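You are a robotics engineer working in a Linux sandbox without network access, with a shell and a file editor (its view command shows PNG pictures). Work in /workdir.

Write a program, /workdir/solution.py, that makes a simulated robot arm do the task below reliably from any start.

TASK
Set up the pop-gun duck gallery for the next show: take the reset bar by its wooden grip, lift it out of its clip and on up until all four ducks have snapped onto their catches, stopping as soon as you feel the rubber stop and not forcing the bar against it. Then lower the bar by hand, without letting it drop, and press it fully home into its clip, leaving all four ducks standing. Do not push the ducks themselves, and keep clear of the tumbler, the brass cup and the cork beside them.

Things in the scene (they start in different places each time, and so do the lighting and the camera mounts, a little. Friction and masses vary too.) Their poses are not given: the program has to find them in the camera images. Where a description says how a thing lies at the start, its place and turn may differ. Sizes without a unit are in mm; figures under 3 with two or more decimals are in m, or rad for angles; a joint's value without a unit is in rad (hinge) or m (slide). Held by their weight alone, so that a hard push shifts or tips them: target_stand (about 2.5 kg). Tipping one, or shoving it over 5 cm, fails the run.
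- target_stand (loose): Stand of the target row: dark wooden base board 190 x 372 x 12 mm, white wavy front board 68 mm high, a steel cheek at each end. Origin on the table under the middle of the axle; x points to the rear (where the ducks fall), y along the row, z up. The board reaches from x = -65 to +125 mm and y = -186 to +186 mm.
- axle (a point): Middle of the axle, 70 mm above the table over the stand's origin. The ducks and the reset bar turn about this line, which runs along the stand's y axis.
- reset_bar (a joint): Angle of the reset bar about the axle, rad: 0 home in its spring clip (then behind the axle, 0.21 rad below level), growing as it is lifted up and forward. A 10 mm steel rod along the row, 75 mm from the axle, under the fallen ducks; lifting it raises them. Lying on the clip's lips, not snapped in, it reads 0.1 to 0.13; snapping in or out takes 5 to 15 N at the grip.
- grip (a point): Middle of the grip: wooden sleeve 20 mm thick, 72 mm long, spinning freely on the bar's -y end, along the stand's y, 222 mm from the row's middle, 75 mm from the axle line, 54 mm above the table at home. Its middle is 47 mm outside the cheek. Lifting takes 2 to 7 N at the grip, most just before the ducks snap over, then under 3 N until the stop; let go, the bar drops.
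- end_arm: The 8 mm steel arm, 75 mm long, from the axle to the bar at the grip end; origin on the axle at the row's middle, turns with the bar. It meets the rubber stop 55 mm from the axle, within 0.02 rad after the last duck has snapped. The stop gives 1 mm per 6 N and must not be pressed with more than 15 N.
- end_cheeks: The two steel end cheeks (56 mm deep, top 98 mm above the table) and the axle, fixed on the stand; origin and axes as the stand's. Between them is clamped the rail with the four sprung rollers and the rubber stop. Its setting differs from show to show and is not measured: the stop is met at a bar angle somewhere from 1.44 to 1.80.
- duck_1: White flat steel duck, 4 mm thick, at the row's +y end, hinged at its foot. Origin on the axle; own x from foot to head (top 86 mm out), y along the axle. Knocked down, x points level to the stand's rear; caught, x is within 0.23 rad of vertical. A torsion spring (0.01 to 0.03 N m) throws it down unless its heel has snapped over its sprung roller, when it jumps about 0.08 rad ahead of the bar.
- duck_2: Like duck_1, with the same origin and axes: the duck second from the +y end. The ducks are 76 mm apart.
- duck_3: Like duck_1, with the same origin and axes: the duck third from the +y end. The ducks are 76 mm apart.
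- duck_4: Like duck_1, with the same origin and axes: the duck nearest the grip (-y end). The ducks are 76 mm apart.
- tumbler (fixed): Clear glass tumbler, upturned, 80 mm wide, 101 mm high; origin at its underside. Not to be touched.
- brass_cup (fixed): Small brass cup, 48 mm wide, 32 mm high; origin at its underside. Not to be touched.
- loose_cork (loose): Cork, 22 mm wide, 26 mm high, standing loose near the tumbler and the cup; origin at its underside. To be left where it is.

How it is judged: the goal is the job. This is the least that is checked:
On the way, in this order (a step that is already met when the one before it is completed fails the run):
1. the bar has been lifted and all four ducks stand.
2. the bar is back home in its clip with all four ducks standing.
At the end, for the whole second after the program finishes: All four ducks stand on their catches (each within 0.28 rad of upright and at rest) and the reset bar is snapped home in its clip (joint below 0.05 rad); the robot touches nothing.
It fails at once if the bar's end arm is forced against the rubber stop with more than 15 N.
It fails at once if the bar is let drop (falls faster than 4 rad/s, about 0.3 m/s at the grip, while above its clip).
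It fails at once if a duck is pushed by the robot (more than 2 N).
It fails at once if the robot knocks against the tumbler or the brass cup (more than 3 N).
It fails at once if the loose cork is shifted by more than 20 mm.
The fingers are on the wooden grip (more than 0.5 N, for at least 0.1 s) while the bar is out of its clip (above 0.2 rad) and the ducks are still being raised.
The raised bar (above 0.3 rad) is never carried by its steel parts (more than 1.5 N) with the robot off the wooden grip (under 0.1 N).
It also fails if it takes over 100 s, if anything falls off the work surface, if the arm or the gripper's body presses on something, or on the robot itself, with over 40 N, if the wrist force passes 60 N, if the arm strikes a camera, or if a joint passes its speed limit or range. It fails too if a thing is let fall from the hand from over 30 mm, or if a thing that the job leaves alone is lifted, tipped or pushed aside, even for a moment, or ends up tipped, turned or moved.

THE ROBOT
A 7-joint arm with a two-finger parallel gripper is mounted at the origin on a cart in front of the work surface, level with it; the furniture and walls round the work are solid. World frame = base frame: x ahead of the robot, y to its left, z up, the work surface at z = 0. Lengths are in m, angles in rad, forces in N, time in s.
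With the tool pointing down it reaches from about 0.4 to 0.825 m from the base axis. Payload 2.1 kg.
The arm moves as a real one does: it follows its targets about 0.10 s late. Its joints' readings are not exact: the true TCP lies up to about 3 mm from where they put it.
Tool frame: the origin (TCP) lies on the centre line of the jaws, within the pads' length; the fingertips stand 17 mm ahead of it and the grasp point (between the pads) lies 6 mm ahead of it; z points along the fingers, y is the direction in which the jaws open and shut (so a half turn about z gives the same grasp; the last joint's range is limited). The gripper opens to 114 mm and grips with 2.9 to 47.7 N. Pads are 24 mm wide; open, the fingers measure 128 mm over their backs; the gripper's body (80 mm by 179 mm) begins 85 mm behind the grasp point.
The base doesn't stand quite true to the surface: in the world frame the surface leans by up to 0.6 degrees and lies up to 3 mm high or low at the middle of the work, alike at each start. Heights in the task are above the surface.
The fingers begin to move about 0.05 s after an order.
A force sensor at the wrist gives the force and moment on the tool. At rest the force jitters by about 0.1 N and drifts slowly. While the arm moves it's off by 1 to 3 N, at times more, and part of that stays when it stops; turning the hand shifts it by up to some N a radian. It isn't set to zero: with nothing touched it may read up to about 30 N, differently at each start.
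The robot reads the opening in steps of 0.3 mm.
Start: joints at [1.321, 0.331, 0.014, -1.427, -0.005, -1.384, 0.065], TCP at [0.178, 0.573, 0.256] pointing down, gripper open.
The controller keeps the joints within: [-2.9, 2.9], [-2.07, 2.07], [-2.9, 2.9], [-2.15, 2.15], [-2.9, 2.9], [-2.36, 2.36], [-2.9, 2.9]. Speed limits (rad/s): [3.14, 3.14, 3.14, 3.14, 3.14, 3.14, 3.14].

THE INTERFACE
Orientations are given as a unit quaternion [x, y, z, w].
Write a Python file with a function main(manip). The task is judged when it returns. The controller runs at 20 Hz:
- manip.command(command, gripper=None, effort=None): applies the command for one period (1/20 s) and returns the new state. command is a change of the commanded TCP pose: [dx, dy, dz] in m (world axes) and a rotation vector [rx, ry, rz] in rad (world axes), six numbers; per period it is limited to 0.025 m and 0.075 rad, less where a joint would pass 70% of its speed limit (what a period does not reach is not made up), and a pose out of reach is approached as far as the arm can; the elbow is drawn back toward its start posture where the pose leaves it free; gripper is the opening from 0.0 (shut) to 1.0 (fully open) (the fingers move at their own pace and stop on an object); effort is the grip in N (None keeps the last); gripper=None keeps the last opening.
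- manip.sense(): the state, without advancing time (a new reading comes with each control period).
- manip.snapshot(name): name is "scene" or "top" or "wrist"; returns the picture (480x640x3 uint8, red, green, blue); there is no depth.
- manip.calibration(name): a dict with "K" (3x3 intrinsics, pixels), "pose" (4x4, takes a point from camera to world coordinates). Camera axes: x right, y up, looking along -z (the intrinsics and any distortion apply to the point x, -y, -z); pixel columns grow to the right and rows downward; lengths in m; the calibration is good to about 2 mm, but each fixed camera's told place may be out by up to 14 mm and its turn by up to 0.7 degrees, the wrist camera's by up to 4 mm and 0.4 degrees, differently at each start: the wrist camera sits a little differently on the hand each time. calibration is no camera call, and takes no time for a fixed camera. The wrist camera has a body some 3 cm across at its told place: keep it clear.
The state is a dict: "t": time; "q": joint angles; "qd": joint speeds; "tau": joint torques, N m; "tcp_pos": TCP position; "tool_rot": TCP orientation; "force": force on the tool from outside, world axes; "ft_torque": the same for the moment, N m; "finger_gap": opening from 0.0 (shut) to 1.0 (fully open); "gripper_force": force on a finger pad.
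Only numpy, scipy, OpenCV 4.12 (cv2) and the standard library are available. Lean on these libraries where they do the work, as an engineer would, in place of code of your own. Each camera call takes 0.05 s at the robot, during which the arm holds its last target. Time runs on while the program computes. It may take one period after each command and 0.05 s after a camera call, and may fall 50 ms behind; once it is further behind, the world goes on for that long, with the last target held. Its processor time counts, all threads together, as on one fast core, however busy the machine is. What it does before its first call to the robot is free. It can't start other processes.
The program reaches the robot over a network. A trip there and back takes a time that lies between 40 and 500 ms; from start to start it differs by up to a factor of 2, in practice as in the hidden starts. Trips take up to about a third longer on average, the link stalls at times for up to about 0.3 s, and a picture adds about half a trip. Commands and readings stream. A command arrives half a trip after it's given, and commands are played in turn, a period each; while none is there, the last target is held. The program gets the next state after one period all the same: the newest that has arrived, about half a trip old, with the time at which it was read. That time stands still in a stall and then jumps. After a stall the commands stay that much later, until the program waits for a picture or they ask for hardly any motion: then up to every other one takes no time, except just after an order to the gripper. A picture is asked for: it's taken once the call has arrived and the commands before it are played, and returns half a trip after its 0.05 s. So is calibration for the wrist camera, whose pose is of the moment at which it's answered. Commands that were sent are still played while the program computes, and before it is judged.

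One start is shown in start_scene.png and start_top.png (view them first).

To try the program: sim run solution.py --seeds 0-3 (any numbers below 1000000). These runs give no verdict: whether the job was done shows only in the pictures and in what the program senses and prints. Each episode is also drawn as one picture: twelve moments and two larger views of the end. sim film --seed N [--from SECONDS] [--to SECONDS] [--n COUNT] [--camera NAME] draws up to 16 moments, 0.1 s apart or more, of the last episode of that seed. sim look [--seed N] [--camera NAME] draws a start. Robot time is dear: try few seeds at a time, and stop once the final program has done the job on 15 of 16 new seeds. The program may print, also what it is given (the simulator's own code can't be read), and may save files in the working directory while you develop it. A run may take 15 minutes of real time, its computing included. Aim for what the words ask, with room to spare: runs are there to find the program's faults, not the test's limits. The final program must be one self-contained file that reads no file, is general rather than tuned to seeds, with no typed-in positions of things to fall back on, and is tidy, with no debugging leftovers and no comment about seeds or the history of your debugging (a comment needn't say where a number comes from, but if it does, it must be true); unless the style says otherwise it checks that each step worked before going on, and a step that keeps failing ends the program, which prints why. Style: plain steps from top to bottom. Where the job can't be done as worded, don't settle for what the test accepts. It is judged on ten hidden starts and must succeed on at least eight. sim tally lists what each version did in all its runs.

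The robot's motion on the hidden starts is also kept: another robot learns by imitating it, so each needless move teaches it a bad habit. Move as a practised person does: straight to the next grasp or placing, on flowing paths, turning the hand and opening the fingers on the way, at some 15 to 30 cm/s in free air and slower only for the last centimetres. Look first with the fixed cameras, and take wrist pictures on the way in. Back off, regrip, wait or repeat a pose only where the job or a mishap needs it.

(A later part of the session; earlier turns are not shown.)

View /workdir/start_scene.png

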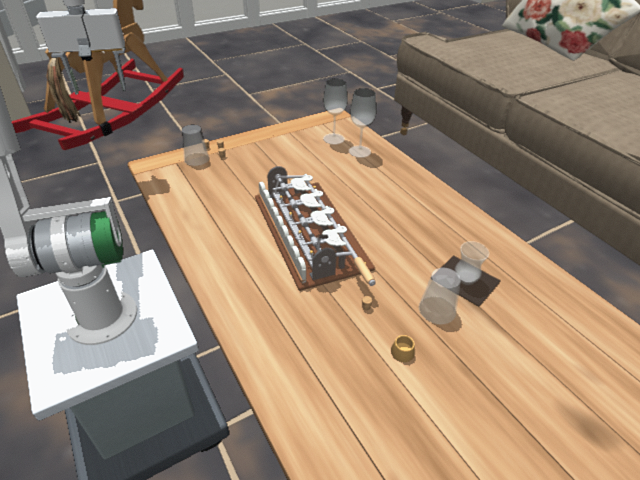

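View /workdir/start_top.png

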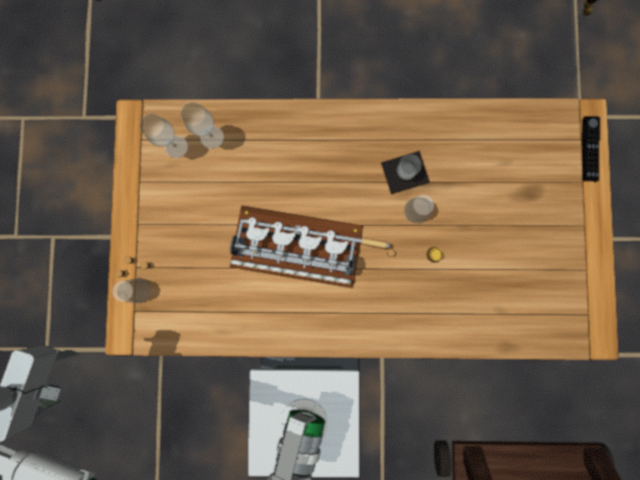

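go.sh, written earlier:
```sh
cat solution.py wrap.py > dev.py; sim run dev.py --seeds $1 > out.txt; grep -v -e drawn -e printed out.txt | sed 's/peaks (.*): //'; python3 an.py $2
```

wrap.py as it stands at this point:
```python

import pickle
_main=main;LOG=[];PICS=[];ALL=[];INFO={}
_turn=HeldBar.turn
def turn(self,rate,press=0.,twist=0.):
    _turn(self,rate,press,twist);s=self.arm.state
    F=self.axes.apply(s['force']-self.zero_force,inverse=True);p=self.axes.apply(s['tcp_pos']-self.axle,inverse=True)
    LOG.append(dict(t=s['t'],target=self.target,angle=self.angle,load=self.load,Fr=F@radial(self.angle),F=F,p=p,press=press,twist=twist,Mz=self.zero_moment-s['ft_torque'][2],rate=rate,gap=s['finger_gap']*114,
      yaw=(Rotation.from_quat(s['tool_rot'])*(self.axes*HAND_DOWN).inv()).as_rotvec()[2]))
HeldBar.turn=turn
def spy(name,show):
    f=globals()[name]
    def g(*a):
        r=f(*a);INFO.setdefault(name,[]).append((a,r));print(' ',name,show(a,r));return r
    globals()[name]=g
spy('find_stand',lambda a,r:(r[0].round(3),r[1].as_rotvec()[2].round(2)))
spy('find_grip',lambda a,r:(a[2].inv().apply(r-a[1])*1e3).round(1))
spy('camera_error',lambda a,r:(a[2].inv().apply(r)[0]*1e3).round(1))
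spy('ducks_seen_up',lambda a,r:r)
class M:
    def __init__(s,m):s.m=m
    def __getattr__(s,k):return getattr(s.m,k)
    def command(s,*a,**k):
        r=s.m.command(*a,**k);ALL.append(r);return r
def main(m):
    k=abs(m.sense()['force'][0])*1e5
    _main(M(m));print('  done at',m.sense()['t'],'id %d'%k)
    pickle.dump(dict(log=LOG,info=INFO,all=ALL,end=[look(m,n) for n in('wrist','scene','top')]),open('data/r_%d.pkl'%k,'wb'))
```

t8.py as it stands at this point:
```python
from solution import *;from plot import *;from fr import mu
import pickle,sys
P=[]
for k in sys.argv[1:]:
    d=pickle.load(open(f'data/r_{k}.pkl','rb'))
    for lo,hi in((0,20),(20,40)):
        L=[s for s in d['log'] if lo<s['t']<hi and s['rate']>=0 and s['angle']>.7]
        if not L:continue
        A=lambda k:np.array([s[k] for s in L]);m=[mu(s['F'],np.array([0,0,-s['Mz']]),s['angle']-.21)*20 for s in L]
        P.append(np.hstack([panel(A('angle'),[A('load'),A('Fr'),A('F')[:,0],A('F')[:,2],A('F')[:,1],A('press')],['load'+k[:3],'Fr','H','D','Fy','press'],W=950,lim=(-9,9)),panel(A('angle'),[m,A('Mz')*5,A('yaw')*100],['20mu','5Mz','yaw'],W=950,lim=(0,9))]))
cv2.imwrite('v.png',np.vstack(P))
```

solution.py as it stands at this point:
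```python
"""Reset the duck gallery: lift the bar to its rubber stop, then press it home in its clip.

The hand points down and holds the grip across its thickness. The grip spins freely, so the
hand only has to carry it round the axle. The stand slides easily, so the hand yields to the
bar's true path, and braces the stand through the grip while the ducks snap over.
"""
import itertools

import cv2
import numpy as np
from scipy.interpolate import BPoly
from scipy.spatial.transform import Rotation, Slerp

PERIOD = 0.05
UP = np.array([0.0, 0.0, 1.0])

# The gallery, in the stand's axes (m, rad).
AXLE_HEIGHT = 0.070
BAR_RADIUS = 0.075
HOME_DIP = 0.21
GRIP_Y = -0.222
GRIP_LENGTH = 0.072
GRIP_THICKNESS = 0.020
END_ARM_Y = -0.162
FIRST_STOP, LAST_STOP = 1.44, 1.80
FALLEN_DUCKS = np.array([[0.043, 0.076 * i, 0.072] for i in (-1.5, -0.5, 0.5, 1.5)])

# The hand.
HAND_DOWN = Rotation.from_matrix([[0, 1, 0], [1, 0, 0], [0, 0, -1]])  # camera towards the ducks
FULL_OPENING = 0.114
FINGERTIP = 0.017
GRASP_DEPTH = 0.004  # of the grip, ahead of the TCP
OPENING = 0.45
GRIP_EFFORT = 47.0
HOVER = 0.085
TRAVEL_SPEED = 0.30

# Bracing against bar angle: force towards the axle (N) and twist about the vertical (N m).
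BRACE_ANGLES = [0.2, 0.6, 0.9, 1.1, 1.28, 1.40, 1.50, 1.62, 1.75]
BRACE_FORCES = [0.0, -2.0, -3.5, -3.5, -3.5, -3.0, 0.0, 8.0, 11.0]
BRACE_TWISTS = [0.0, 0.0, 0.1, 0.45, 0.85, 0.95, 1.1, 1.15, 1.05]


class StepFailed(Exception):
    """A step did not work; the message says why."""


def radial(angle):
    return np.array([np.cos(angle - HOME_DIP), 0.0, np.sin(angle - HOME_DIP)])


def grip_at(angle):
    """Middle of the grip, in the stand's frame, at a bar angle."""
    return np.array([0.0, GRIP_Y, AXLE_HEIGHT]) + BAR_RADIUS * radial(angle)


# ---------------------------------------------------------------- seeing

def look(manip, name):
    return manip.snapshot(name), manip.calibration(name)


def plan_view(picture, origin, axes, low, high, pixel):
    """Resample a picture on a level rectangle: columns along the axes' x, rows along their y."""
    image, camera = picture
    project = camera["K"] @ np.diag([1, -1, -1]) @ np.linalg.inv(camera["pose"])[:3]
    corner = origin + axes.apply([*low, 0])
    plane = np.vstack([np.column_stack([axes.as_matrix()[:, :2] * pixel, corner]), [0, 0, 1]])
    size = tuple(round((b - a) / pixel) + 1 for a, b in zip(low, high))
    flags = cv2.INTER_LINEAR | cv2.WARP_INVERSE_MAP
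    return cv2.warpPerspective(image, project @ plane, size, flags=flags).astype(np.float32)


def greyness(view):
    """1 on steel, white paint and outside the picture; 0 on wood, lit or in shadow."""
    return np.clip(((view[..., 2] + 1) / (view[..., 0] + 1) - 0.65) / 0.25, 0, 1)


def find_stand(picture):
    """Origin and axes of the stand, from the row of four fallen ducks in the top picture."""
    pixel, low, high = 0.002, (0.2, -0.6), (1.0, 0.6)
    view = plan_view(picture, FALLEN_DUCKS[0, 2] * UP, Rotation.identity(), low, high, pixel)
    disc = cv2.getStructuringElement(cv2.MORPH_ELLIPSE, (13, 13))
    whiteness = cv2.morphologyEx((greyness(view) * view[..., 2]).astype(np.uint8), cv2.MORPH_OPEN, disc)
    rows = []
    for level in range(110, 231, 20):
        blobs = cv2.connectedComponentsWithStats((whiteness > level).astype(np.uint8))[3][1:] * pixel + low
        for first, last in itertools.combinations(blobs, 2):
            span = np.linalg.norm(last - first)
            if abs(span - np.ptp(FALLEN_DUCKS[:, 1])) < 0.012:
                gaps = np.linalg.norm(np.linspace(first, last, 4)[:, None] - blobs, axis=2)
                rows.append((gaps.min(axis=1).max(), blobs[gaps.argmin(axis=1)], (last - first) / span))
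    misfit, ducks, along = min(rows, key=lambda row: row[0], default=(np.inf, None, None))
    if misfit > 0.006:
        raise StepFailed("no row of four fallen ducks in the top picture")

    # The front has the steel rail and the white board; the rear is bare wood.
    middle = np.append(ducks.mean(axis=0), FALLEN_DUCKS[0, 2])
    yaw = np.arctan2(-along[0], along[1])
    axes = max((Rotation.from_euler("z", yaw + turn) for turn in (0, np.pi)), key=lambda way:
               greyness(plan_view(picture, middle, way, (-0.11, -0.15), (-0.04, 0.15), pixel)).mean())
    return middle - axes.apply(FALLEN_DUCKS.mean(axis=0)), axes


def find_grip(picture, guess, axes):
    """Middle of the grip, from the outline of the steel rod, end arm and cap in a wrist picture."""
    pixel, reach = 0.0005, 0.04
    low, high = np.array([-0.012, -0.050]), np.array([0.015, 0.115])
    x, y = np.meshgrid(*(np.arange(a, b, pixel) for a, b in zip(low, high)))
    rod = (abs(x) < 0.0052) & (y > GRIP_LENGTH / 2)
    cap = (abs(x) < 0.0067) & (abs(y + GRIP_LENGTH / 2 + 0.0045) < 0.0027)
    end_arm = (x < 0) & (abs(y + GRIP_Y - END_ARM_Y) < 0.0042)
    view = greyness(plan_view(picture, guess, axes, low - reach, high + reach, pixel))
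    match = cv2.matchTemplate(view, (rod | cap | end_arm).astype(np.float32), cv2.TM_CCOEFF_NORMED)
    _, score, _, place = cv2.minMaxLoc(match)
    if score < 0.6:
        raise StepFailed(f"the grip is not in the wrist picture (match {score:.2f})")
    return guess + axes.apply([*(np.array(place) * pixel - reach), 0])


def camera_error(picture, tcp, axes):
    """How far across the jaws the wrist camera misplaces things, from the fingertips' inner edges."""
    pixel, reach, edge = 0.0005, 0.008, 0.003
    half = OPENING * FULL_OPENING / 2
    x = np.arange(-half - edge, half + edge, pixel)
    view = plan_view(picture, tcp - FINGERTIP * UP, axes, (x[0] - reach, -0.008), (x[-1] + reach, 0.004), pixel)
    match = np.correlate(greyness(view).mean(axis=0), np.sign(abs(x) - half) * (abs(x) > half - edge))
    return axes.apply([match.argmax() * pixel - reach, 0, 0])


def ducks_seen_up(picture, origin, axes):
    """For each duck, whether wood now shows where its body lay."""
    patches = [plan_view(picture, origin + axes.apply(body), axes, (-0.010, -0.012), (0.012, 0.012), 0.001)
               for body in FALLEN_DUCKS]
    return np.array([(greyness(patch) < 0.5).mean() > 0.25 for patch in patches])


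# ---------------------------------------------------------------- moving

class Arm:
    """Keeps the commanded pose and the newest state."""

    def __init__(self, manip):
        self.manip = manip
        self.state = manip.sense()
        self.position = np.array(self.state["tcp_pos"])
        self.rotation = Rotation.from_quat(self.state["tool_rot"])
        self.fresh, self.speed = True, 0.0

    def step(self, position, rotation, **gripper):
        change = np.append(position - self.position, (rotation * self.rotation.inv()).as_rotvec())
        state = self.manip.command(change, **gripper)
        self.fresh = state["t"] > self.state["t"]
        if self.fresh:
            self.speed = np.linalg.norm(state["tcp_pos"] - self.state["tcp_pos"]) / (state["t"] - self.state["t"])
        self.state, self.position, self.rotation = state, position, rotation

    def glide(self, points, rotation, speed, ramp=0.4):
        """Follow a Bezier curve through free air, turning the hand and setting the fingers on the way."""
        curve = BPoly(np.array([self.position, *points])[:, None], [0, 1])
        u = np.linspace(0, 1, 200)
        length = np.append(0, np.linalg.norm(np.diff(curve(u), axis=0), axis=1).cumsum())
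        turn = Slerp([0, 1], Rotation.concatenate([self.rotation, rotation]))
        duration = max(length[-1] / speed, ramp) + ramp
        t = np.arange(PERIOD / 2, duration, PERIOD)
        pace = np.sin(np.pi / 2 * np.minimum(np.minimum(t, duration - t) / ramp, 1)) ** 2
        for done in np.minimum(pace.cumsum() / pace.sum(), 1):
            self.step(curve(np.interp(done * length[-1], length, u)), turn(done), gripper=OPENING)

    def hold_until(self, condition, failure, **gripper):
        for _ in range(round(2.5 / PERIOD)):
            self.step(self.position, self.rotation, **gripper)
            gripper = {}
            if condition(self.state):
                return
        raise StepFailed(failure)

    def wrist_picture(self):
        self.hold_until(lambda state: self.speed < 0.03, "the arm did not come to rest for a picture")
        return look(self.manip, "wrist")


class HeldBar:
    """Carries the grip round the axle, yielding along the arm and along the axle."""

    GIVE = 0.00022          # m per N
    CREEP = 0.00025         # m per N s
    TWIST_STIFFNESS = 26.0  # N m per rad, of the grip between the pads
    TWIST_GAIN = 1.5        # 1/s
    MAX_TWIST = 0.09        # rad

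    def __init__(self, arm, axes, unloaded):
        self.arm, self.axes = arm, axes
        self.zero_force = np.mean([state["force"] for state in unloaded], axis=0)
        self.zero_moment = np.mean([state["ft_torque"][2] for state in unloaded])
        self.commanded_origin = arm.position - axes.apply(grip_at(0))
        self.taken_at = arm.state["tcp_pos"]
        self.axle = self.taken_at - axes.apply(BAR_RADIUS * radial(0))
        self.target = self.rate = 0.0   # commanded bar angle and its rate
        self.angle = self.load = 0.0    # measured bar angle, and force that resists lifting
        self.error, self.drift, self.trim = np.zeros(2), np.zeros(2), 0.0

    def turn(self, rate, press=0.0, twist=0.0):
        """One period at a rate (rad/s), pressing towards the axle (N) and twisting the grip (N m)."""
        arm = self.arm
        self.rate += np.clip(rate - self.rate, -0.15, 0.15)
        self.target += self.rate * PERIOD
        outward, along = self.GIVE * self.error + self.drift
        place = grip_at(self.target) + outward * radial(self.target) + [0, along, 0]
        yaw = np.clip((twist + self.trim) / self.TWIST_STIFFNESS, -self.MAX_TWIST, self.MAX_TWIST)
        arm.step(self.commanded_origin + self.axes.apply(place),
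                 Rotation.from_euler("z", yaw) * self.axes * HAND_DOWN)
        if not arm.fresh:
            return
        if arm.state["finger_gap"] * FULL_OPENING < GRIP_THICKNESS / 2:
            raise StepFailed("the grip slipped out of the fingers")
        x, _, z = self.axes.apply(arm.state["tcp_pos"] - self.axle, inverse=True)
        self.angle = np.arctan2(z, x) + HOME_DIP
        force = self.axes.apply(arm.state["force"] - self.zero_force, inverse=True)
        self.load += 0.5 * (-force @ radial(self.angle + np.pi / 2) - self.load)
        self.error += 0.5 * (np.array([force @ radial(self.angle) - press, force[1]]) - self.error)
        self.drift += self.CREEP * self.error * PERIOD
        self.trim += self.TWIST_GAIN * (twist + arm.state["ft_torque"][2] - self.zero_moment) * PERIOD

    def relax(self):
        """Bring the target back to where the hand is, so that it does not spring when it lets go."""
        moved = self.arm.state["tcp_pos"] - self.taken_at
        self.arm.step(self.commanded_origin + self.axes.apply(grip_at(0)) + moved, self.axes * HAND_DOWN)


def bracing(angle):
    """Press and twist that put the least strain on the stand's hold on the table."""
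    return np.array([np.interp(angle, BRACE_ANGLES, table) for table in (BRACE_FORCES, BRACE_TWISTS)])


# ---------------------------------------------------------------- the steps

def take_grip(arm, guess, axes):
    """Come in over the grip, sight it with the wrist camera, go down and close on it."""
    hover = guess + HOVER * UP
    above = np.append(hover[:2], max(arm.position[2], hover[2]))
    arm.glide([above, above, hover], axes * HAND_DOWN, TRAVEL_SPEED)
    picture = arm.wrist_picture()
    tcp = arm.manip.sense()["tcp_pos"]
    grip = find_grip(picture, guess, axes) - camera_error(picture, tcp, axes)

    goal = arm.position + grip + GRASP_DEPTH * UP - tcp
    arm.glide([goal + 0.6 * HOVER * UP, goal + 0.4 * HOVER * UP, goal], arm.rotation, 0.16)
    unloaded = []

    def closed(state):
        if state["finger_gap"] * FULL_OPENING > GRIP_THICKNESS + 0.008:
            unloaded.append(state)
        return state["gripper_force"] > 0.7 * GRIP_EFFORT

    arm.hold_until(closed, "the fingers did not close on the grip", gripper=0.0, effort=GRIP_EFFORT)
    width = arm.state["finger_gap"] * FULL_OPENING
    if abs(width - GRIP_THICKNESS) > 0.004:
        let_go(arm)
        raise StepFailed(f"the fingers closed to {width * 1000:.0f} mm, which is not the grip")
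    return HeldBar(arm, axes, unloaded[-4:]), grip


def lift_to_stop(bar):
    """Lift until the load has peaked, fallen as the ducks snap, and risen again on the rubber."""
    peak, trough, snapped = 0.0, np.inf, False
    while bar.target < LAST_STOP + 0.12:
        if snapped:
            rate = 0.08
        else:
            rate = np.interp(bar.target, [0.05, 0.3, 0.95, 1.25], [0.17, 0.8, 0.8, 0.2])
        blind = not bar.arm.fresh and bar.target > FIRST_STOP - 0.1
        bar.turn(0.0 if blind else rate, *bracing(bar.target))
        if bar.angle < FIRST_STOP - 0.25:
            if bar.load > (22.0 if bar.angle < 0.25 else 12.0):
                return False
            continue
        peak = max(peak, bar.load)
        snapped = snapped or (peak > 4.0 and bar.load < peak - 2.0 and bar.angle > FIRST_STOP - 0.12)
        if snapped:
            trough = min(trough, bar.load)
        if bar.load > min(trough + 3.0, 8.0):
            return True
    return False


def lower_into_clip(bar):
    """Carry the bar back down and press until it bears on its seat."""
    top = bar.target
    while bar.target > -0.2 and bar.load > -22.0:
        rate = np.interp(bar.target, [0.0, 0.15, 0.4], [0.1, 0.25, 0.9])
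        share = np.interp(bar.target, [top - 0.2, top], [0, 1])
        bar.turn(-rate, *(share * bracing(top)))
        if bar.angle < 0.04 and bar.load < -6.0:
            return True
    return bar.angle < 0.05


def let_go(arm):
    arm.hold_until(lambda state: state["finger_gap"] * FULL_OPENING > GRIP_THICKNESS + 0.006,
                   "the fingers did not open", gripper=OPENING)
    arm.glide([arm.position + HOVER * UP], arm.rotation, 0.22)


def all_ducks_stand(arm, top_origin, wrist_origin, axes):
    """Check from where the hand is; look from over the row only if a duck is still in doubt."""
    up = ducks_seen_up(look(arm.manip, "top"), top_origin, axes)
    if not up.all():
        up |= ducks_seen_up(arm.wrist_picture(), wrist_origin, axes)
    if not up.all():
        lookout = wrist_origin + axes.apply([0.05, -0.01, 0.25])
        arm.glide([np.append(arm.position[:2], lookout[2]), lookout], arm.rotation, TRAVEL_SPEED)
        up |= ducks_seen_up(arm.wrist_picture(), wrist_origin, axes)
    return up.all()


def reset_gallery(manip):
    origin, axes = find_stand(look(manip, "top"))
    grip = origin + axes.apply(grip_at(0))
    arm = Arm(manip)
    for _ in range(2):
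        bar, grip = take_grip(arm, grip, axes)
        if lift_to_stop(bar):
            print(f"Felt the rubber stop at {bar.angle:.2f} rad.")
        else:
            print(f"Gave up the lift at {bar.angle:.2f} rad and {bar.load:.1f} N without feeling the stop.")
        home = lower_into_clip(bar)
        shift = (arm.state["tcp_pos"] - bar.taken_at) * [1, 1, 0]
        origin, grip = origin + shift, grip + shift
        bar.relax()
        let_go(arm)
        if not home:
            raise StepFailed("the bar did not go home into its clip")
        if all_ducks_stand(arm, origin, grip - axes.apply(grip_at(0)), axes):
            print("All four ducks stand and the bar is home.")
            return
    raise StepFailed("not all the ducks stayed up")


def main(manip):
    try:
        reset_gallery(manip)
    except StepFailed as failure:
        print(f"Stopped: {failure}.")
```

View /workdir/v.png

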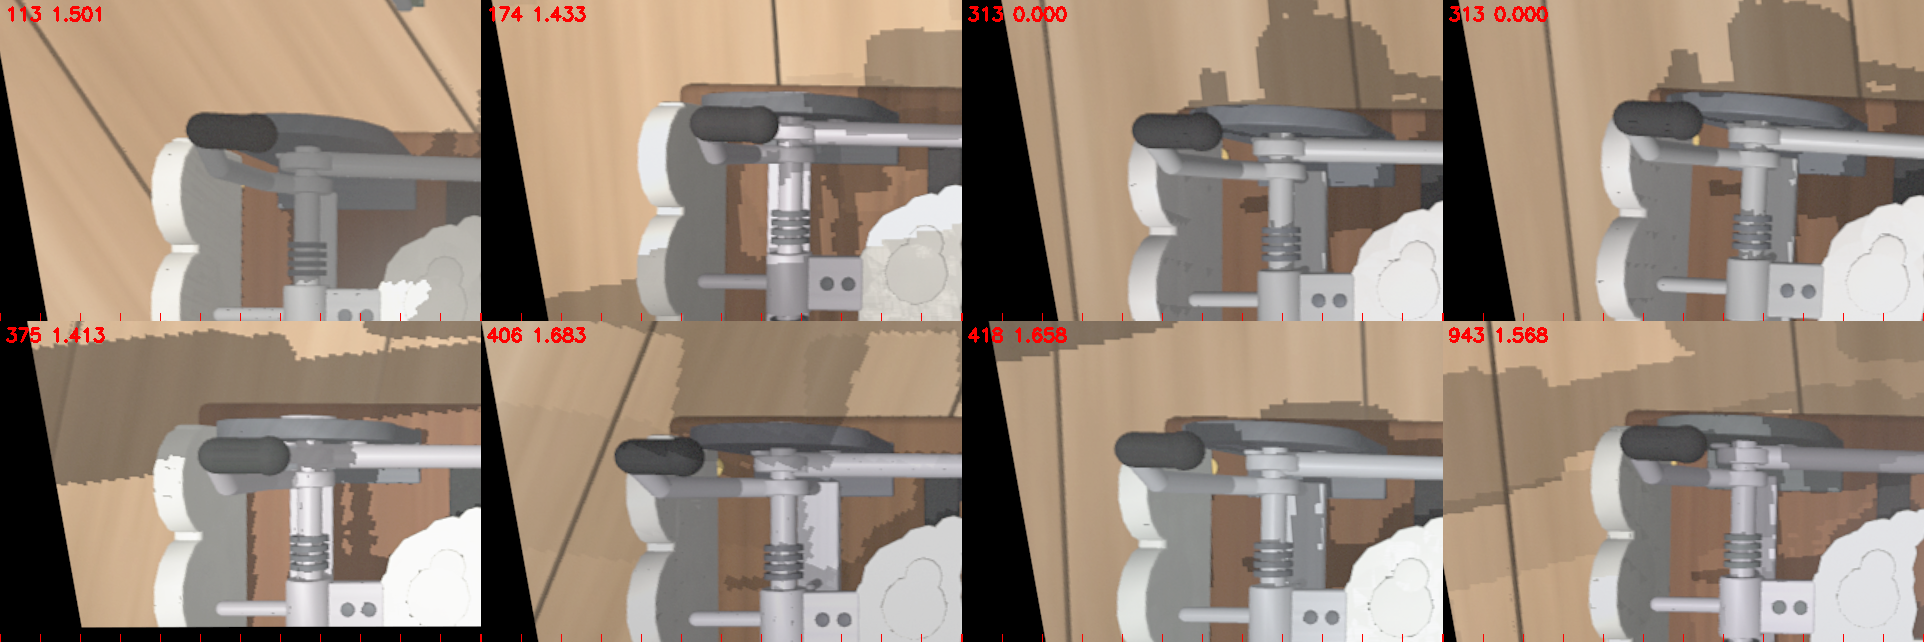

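```bash
cd /workdir; python3 - <<'E'
s=open('solution.py').read()
if 'def find_stop' not in s:
  s=s.replace('def ducks_seen_up','''def find_stop(picture, origin, axes):
    """Bar angle at which the end arm will meet the black rubber, or None if that is not clear."""
    pixel, rim, reach = 0.0005, 0.002, 0.005
    half = np.array([RUBBER_LENGTH, RUBBER_THICKNESS]) / 2
    x, y = np.meshgrid(*(np.arange(-h, h + pixel / 2, pixel) for h in half + rim))
    outside = (np.hypot(np.maximum(abs(x) - half[0] + half[1], 0), y) > half[1]).astype(np.float32)
    window = half + rim + [0, reach]

    def match(angle):
        rubber = ([0, END_ARM_Y, AXLE_HEIGHT] + STOP_RADIUS * radial(angle)
                  + (END_ARM_THICKNESS + RUBBER_LENGTH) / 2 * radial(angle + np.pi / 2))
        view = plan_view(picture, origin + axes.apply(rubber), axes, -window, window, pixel).max(axis=2)
        view = np.minimum(view, 1.8 * np.median(view[outside == 0]))
        return cv2.matchTemplate(view, outside, cv2.TM_CCOEFF_NORMED).max()

    score, angle = max((match(a), a) for a in np.arange(FIRST_STOP - 0.08, LAST_STOP + 0.08, 0.005))
    return angle if score > 0.6 else None


def ducks_seen_up''')
  s=s.replace('FIRST_STOP, LAST','END_ARM_THICKNESS = 0.008\nSTOP_RADIUS = 0.055\nRUBBER_LENGTH, RUBBER_THICKNESS = 0.022, 0.009\nFIRST_STOP, LAST',1)
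open('solution.py','w').write(s)
E
cat > t10.py <<'E'
exec(open('solution.py').read().replace('return angle if score > 0.6 else None','return round(angle,3),score'))
import pickle,glob,time
for f in sorted(glob.glob('keep/r_*')):
    d=pickle.load(open(f,'rb'))
    for (pic,g0,S),g in d['info']['find_grip']:
        L=[s for s in d['log'] if s['rate']==.08];a=min(L,key=lambda s:s['load'])['angle'] if L else 0
        L=[s for s in d['log'] if s['rate']>.1 and s['angle']>1.2];p=max(L,key=lambda s:s['load'])['angle']
        t=time.process_time();print(f,*find_stop(pic,g-S.apply(grip_at(0)),S),'trough %.3f peak %.3f top %.3f  cpu %.3f'%(a,p,max(s['angle'] for s in d['log']),time.process_time()-t))
E
python3 t10.py
```

```text
Traceback (most recent call last):
  File "/workdir/t10.py", line 8, in <module>
    t=time.process_time();print(f,*find_stop(pic,g-S.apply(grip_at(0)),S),'trough %.3f peak %.3f top %.3f  cpu %.3f'%(a,p,max(s['angle'] for s in d['log']),time.process_time()-t))
                                   ~~~~~~~~~^^^^^^^^^^^^^^^^^^^^^^^^^^^^^
  File "<string>", line 149, in find_stop
  File "<string>", line 149, in <genexpr>
  File "<string>", line 146, in match
IndexError: boolean index did not match indexed array along axis 0; size of axis is 47 but size of corresponding boolean axis is 27
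```

```bash
cd /workdir; sed -i 's/1.8 \* np.median(view\[outside == 0\])/2 * np.percentile(view, 15)/' solution.py; python3 t10.py
```

```text
keep/r_113718.pkl 1.535 0.883671 trough 1.501 peak 1.351 top 1.533  cpu 0.046
keep/r_174864.pkl 1.445 0.87331057 trough 1.433 peak 1.315 top 1.479  cpu 0.044
keep/r_31377.pkl 1.605 0.86975175 trough 0.000 peak 1.474 top 1.903  cpu 0.044
keep/r_31377.pkl 1.605 0.8353586 trough 0.000 peak 1.474 top 1.903  cpu 0.044
keep/r_375654.pkl 1.48 0.89536256 trough 1.413 peak 1.291 top 1.471  cpu 0.043
keep/r_406353.pkl 1.785 0.85140675 trough 1.683 peak 1.563 top 1.704  cpu 0.043
keep/r_418001.pkl 1.685 0.84370625 trough 1.658 peak 1.539 top 1.682  cpu 0.043
keep/r_943207.pkl 1.585 0.90346104 trough 1.568 peak 1.441 top 1.607  cpu 0.044
```

```bash
cd /workdir; cp solution.py old.py; cat > ed.py <<'E'
s=open('old.py').read()
def R(a,b):
    global s
    assert a in s,a
    s=s.replace(a,b)
def B(a,b,new):
    global s
    s=s[:s.index(a)]+new+s[s.index(b):]
B('def find_stop','def ducks_seen_up','''def gap_to_stop(picture, tcp, axes, angle):
    """Angle left between the raised bar and the black rubber stop, or None if that is not clear."""
    pixel, rim, reach = 0.0005, 0.002, 0.010
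    rod = tcp + axes.apply([0, END_ARM_Y - GRIP_Y, -GRASP_DEPTH])
    across = greyness(plan_view(picture, rod, axes, (-reach, -0.010), (2 * reach, 0.010), pixel)).mean(axis=0)
    rear_edge = np.cumsum(across - 0.5).argmax() * pixel - reach
    axle = rod + axes.apply([rear_edge - ROD_THICKNESS / 2, 0, 0] - BAR_RADIUS * radial(angle))

    half = np.array([RUBBER_LENGTH, RUBBER_THICKNESS]) / 2
    x, y = np.meshgrid(*(np.arange(-h, h + pixel / 2, pixel) for h in half + rim))
    outside = (np.hypot(np.maximum(abs(x) - half[0] + half[1], 0), y) > half[1]).astype(np.float32)
    window = half + rim + [0, reach]

    def match(stop):
        rubber = STOP_RADIUS * radial(stop) + (END_ARM_THICKNESS + RUBBER_LENGTH) / 2 * radial(stop + np.pi / 2)
        view = plan_view(picture, axle + axes.apply(rubber), axes, -window, window, pixel).max(axis=2)
        view = np.minimum(view, 2 * np.percentile(view, 10))
        return cv2.matchTemplate(view, outside, cv2.TM_CCOEFF_NORMED).max()

    score, gap = max((match(angle + gap), gap) for gap in np.arange(-0.05, 0.35, 0.01))
    return gap if score > 0.55 else None


''')
R('END_ARM_THICKNESS = 0.008\n','END_ARM_THICKNESS = 0.008\nROD_THICKNESS = 0.010\n')
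R('''    def turn(self, rate, press=0.0, twist=0.0):''','''    def turn(self, rate, press=0.0, twist=0.0, acceleration=3.0):''')
R('np.clip(rate - self.rate, -0.15, 0.15)','np.clip(rate - self.rate, -acceleration * PERIOD, acceleration * PERIOD)')
R('''        self.commanded_origin = arm.position - axes.apply(grip_at(0))
        self.taken_at = arm.state["tcp_pos"]
''','''        self.taken_at = arm.state["tcp_pos"]
        self.offset = arm.position - self.taken_at
''')
R('place = grip_at(self.target) + outward * radial(self.target)','place = (BAR_RADIUS + outward) * radial(self.target)')
R('arm.step(self.commanded_origin + self.axes.apply(place)','arm.step(self.axle + self.offset + self.axes.apply(place)')
B('    def relax','def bracing','''    def halt_at(self, angle):
        """Stop, taking the bar to be at this angle and the rest of the travel as the stand's sliding."""
        self.axle = self.axle + self.axes.apply((grip_at(self.angle) - grip_at(angle)) * [1, 0, 0])
        self.target, self.angle, self.rate = angle + (self.target - self.angle) / 2, angle, 0.0
        self.turn(0.0, *bracing(angle))

    def relax(self):
        """Bring the target back to where the hand is, so that it does not spring when it lets go."""
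        self.arm.step(self.arm.state["tcp_pos"] + self.offset, self.axes * HAND_DOWN)


''')
B('def lift_to_stop','def lower_into','''def lift_over_catches(bar):
    """Lift until the load has risen on the rollers and fallen again. False if the bar stalls."""
    lightest, peak, rollers = np.inf, 0.0, None
    while bar.angle < LAST_STOP:
        rate = np.interp(bar.target, [0.05, 0.3, 0.95, 1.25], [0.2, 0.8, 0.8, 0.2])
        blind = not bar.arm.fresh and rollers is not None and bar.target > rollers + 0.14
        bar.turn(0.0 if blind else rate, *bracing(bar.target))
        if bar.angle < FIRST_STOP - 0.32:
            if bar.load > (MAX_CLIP_LOAD if bar.angle < 0.25 else 12.0):
                break
            continue
        lightest = min(lightest, bar.load)
        if bar.load < min(peak - 2.0, SNAPPED_LOAD) and bar.angle > FIRST_STOP - 0.12:
            return True
        if bar.load > lightest + 1.1:
            peak, rollers = max(peak, bar.load), rollers or bar.angle
        elif peak < lightest + 1.6:
            peak, rollers = 0.0, None
        overdue = rollers is not None and bar.angle > rollers + 0.11 + 0.04 * (peak - bar.load)
        if overdue or bar.load > min(lightest + 4.5, 8.0):
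            break
    bar.halt_at(min(bar.angle, rollers + 0.06) if rollers else bar.angle)
    return False


def thrust(bar, sweep):
    """A short brisk stroke, in which the stand's inertia holds it better than its friction does."""
    for share in (0.25, 0.5, 0.25, 0, 0, 0, 0, 0, 0, 0):
        bar.turn(share * sweep / PERIOD, *bracing(bar.target), acceleration=np.inf)


def feel_for_stop(bar):
    """Creep on until the load rises on the rubber."""
    lightest, limit = bar.load, bar.target + 0.16
    while bar.target < limit:
        bar.turn(0.08 if bar.arm.fresh else 0.0, *(bracing(bar.target) * [1.0, 0.7]))
        lightest = min(lightest, bar.load)
        if bar.load > lightest + STOP_FEEL:
            return True
    return False


def lift_to_stop(bar):
    """Raise the ducks. If the stand slides before they snap, sight the stop and thrust up to it."""
    snapped = lift_over_catches(bar)
    for _ in range(3):
        if snapped:
            break
        picture = bar.arm.wrist_picture()
        gap = gap_to_stop(picture, bar.arm.manip.sense()["tcp_pos"], bar.axes, bar.target)
        if gap is None:
            return False
        if gap < 0.02:
            return True
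        print(f"The bar stalled {gap:.2f} rad short of the stop; taking it over briskly.")
        thrust(bar, gap - 0.01)
        snapped = bar.load < SNAPPED_LOAD
    return snapped and feel_for_stop(bar)


''')
R('bar.load > -22.0','bar.load > -MAX_CLIP_LOAD')
R('# Bracing against','''# Loads along the grip's path (N).
MAX_CLIP_LOAD = 22.0
SNAPPED_LOAD = 3.3
STOP_FEEL = 2.5

# Bracing against''')
open('solution.py','w').write(s)
w=open('wrap.py').read().replace('twist=0.):','twist=0.,**k):').replace('_turn(self,rate,press,twist)','_turn(self,rate,press,twist,**k)')
if 'gap_to' not in w:w=w.replace("class M:","spy('gap_to_stop',lambda a,r:(a[3],r))\nclass M:")
open('wrap.py','w').write(w)
E
python3 ed.py; cat > t11.py <<'E'
exec(open('solution.py').read().replace('return gap if score > 0.55 else None','return gap,score,rear_edge'))
import pickle,glob
for f in sorted(glob.glob('data/q_*')):
    d=pickle.load(open(f,'rb'));im,cal,s=d['w'][1];print(f,gap_to_stop((im,cal),s['tcp_pos']+.001*UP,Rotation.from_euler('z',d['o'][1]),1.55))
for f in sorted(glob.glob('data/r_*')):
    for a,r in pickle.load(open(f,'rb'))['info'].get('gap_to_stop',[]):print(f,gap_to_stop(*a))
E
python3 t11.py && bash go.sh 2,7,8,9 2
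```

View /workdir/v.png

```text
data/q_113718.pkl (np.float64(-0.019999999999999997), np.float32(0.8234516), np.float64(0.0055))
data/q_418001.pkl (np.float64(0.14), np.float32(0.7987104), np.float64(0.009))
seed 2: ran (18.16 s)
  {'wrist_N': 14.34, 'joint_speed': 0.29}
      find_stand (array([0.429, 0.202, 0.   ]), np.float64(0.11))
      find_grip [-8. -6.  0.]
      camera_error 1.5
      gap_to_stop (np.float64(1.461536130740722), np.float64(0.17000000000000004))
    The bar stalled 0.17 rad short of the stop; taking it over briskly.
    Felt the rubber stop at 1.75 rad.
      ducks_seen_up [ True  True  True  True]
    All four ducks stand and the bar is home.
      done at 16.2417 id 31377
seed 7: ran (18.48 s)
  {'wrist_N': 20.1, 'joint_speed': 0.27}
      find_stand (array([ 0.466,  0.222, -0.   ]), np.float64(-0.43))
      find_grip [-1.5  0.5  0. ]
      camera_error 0.0
      gap_to_stop (np.float64(1.3874029076051373), np.float64(0.17000000000000004))
    The bar stalled 0.17 rad short of the stop; taking it over briskly.
    Felt the rubber stop at 1.67 rad.
      ducks_seen_up [False  True  True  True]
      ducks_seen_up [ True False False False]
    All four ducks stand and the bar is home.
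      done at 16.4917 id 222597
seed 8: ran (18.24 s)
  {'wrist_N': 20.08, 'joint_speed': 0.28}
      find_stand (array([0.429, 0.167, 0.   ]), np.float64(-0.01))
      find_grip [2.5 5.  0. ]
      camera_error -0.5
    Felt the rubber stop at 1.65 rad.
      ducks_seen_up [ True  True  True  True]
    All four ducks stand and the bar is home.
      done at 16.1083 id 19582
seed 9: ran (17.74 s)
  {'wrist_N': 15.64, 'joint_speed': 0.24}
      find_stand (array([0.589, 0.226, 0.   ]), np.float64(-0.01))
      find_grip [-10.  -3.   0.]
      camera_error 2.5
    Felt the rubber stop at 1.67 rad.
      ducks_seen_up [ True  True  True  True]
    All four ducks stand and the bar is home.
      done at 15.5417 id 409862
4 run
2 top 1.75 snap peak 6.6 stop load 4.2 home load -6.5 end-start [-4.5  1.1 -0.2] maxgap 19.2
7 top 1.67 snap peak 6.5 stop load 4.2 home load -7.0 end-start [-3.5  0.5 -0.3] maxgap 19.2
8 top 1.66 snap peak 6.0 stop load 5.3 home load -6.2 end-start [ 0.3  1.2 -0.3] maxgap 19.2
9 top 1.68 snap peak 5.7 stop load 4.2 home load -7.0 end-start [-2.   0.2 -0.2] maxgap 19.2
```

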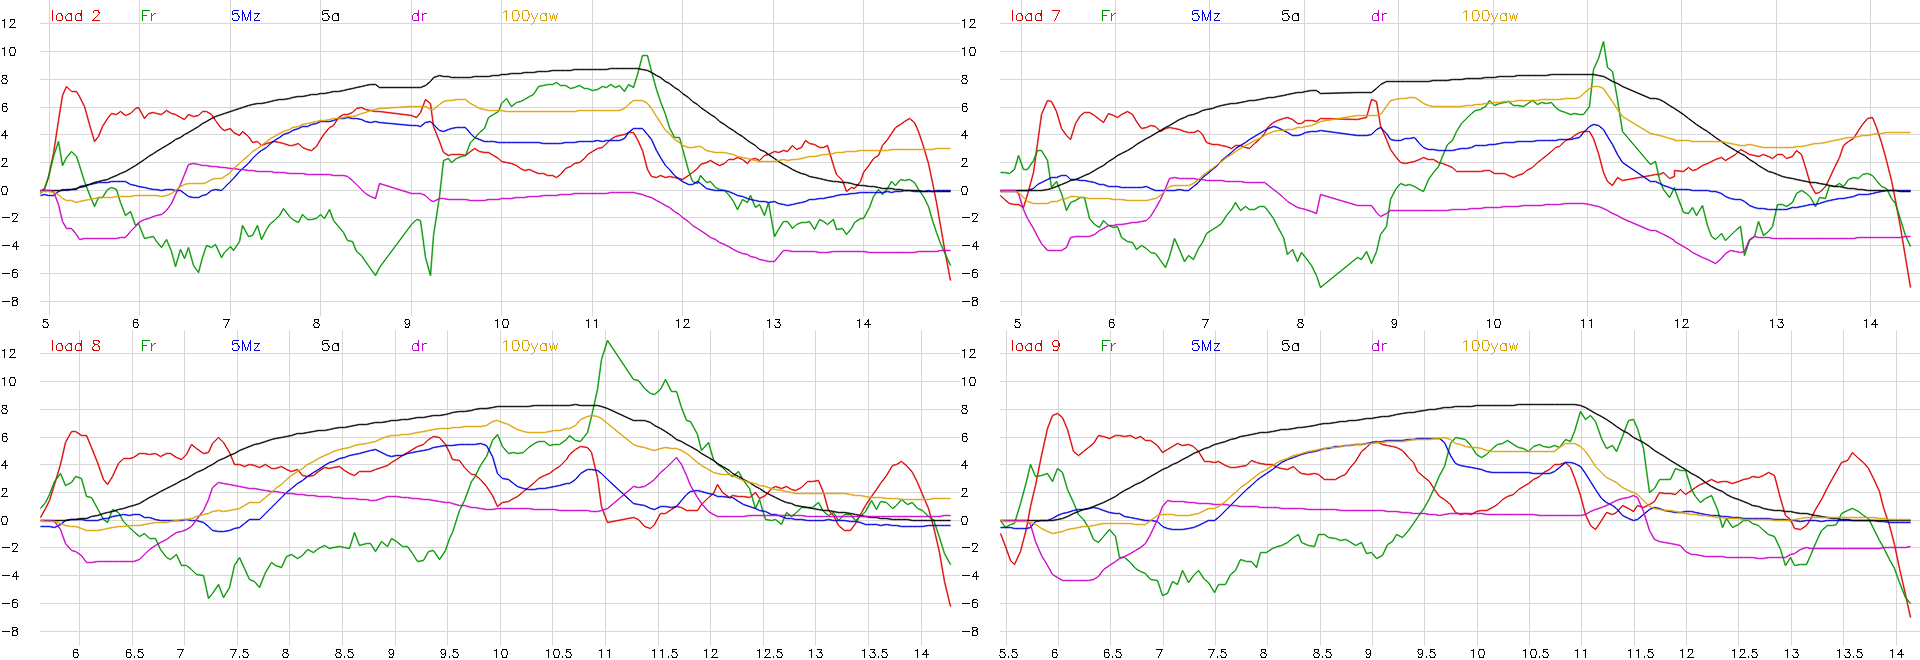

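```bash
cd /workdir; cp solution.py old2.py; python3 - <<'E'
s=open('old2.py').read()
def R(a,b):
    global s
    assert a in s,a
    s=s.replace(a,b)
R('bar.target + 0.16','bar.target + 0.22')
R('thrust(bar, gap - 0.01)','thrust(bar, gap)')
R('FALLEN_DUCKS = np','FIRST_CATCH = FIRST_STOP - 0.32  # no duck meets its roller below this bar angle\nFALLEN_DUCKS = np')
R('bar.angle < FIRST_STOP - 0.32','bar.angle < FIRST_CATCH')
R('''        if snapped:
            break''','''        if snapped or bar.angle < FIRST_CATCH:
            break''')
R('''+ self.offset, self.axes * HAND_DOWN)''','''+ self.offset, self.arm.rotation)''')
R('def ducks_seen_up(picture, origin, axes):','def ducks_seen_up(picture, grip, axes):')
R('''    patches = [''','''    origin = grip - axes.apply(grip_at(0))
    patches = [''')
R('lookout = wrist_origin + axes.apply([0.05, -0.01, 0.25])','lookout = wrist_grip + axes.apply([0.05, -0.01, 0.25] - grip_at(0))')
s=s.replace('top_origin','top_grip').replace('wrist_origin','wrist_grip')
R('    grip = origin + axes.apply(grip_at(0))\n','    grip = top_grip = origin + axes.apply(grip_at(0))\n')
R('''        shift = (arm.state["tcp_pos"] - bar.taken_at) * [1, 1, 0]
        origin, grip = origin + shift, grip + shift
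''','''        # The hand has followed any shift or turn of the stand.
        shift = (arm.state["tcp_pos"] - bar.taken_at) * [1, 1, 0]
        grip, top_grip, axes = grip + shift, top_grip + shift, arm.rotation * HAND_DOWN.inv()
''')
R('all_ducks_stand(arm, origin, grip - axes.apply(grip_at(0)), axes)','all_ducks_stand(arm, top_grip, grip, axes)')
R('Felt the rubber stop','Met the rubber stop')
R('without feeling the stop','without meeting the stop')
R('bar.load < -6.0','bar.load < -5.0')
R('''    lightest, peak, rollers = np.inf, 0.0, None
''','''    lightest, peak = np.inf, 0.0
    rollers = None  # bar angle at which the load began to rise
''')
open('solution.py','w').write(s)
E
mkdir -p looks; for i in $(seq 200 259); do cp $(sim look --seed $i --camera top | grep -o '/workdir.*png') looks/$i.png; done
cat > t12.py <<'E'
from solution import *
import pickle,glob
cal=pickle.load(open('data/q_418001.pkl','rb'))['top'][1];I=[];Y=[]
for f in sorted(glob.glob('looks/*')):
    im=cv2.imread(f)[...,::-1].copy()
    try:o,S=find_stand((im,cal))
    except StepFailed as e:print(f,e);continue
    Y.append([*(o+S.apply(grip_at(0)))[:2],S.as_rotvec()[2]])
    v=plan_view((im,cal),o+.054*UP,S,(-.12,-.42),(.2,.22),.002).astype(np.uint8);cv2.circle(v,(97,99),2,(0,0,255),-1);cv2.circle(v,(97,291),2,(0,255,0),-1);I.append(v)
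print(np.min(Y,0),np.max(Y,0));I+=[I[0]*0]*(-len(I)%12)
cv2.imwrite('v.png',np.vstack([np.hstack(I[i:i+12]) for i in range(0,len(I),12)])[...,::-1])
for k in(222597,19582):
    A=pickle.load(open(f'data/r_{k}.pkl','rb'))['all'];F=np.array([s['force'] for s in A]);F-=F[-1];i=np.linalg.norm(F,axis=1).argmax();print(A[i]['t'],F[i])
E
python3 t12.py
```

View /workdir/v.png

```text
[ 0.46173042 -0.1788293  -0.73374081] [0.71563279 0.09867363 0.66056056]
14.7667 [-3.83331391  0.55482345 20.30685091]
14.6167 [-5.21913342  3.18982905 18.79599897]
```

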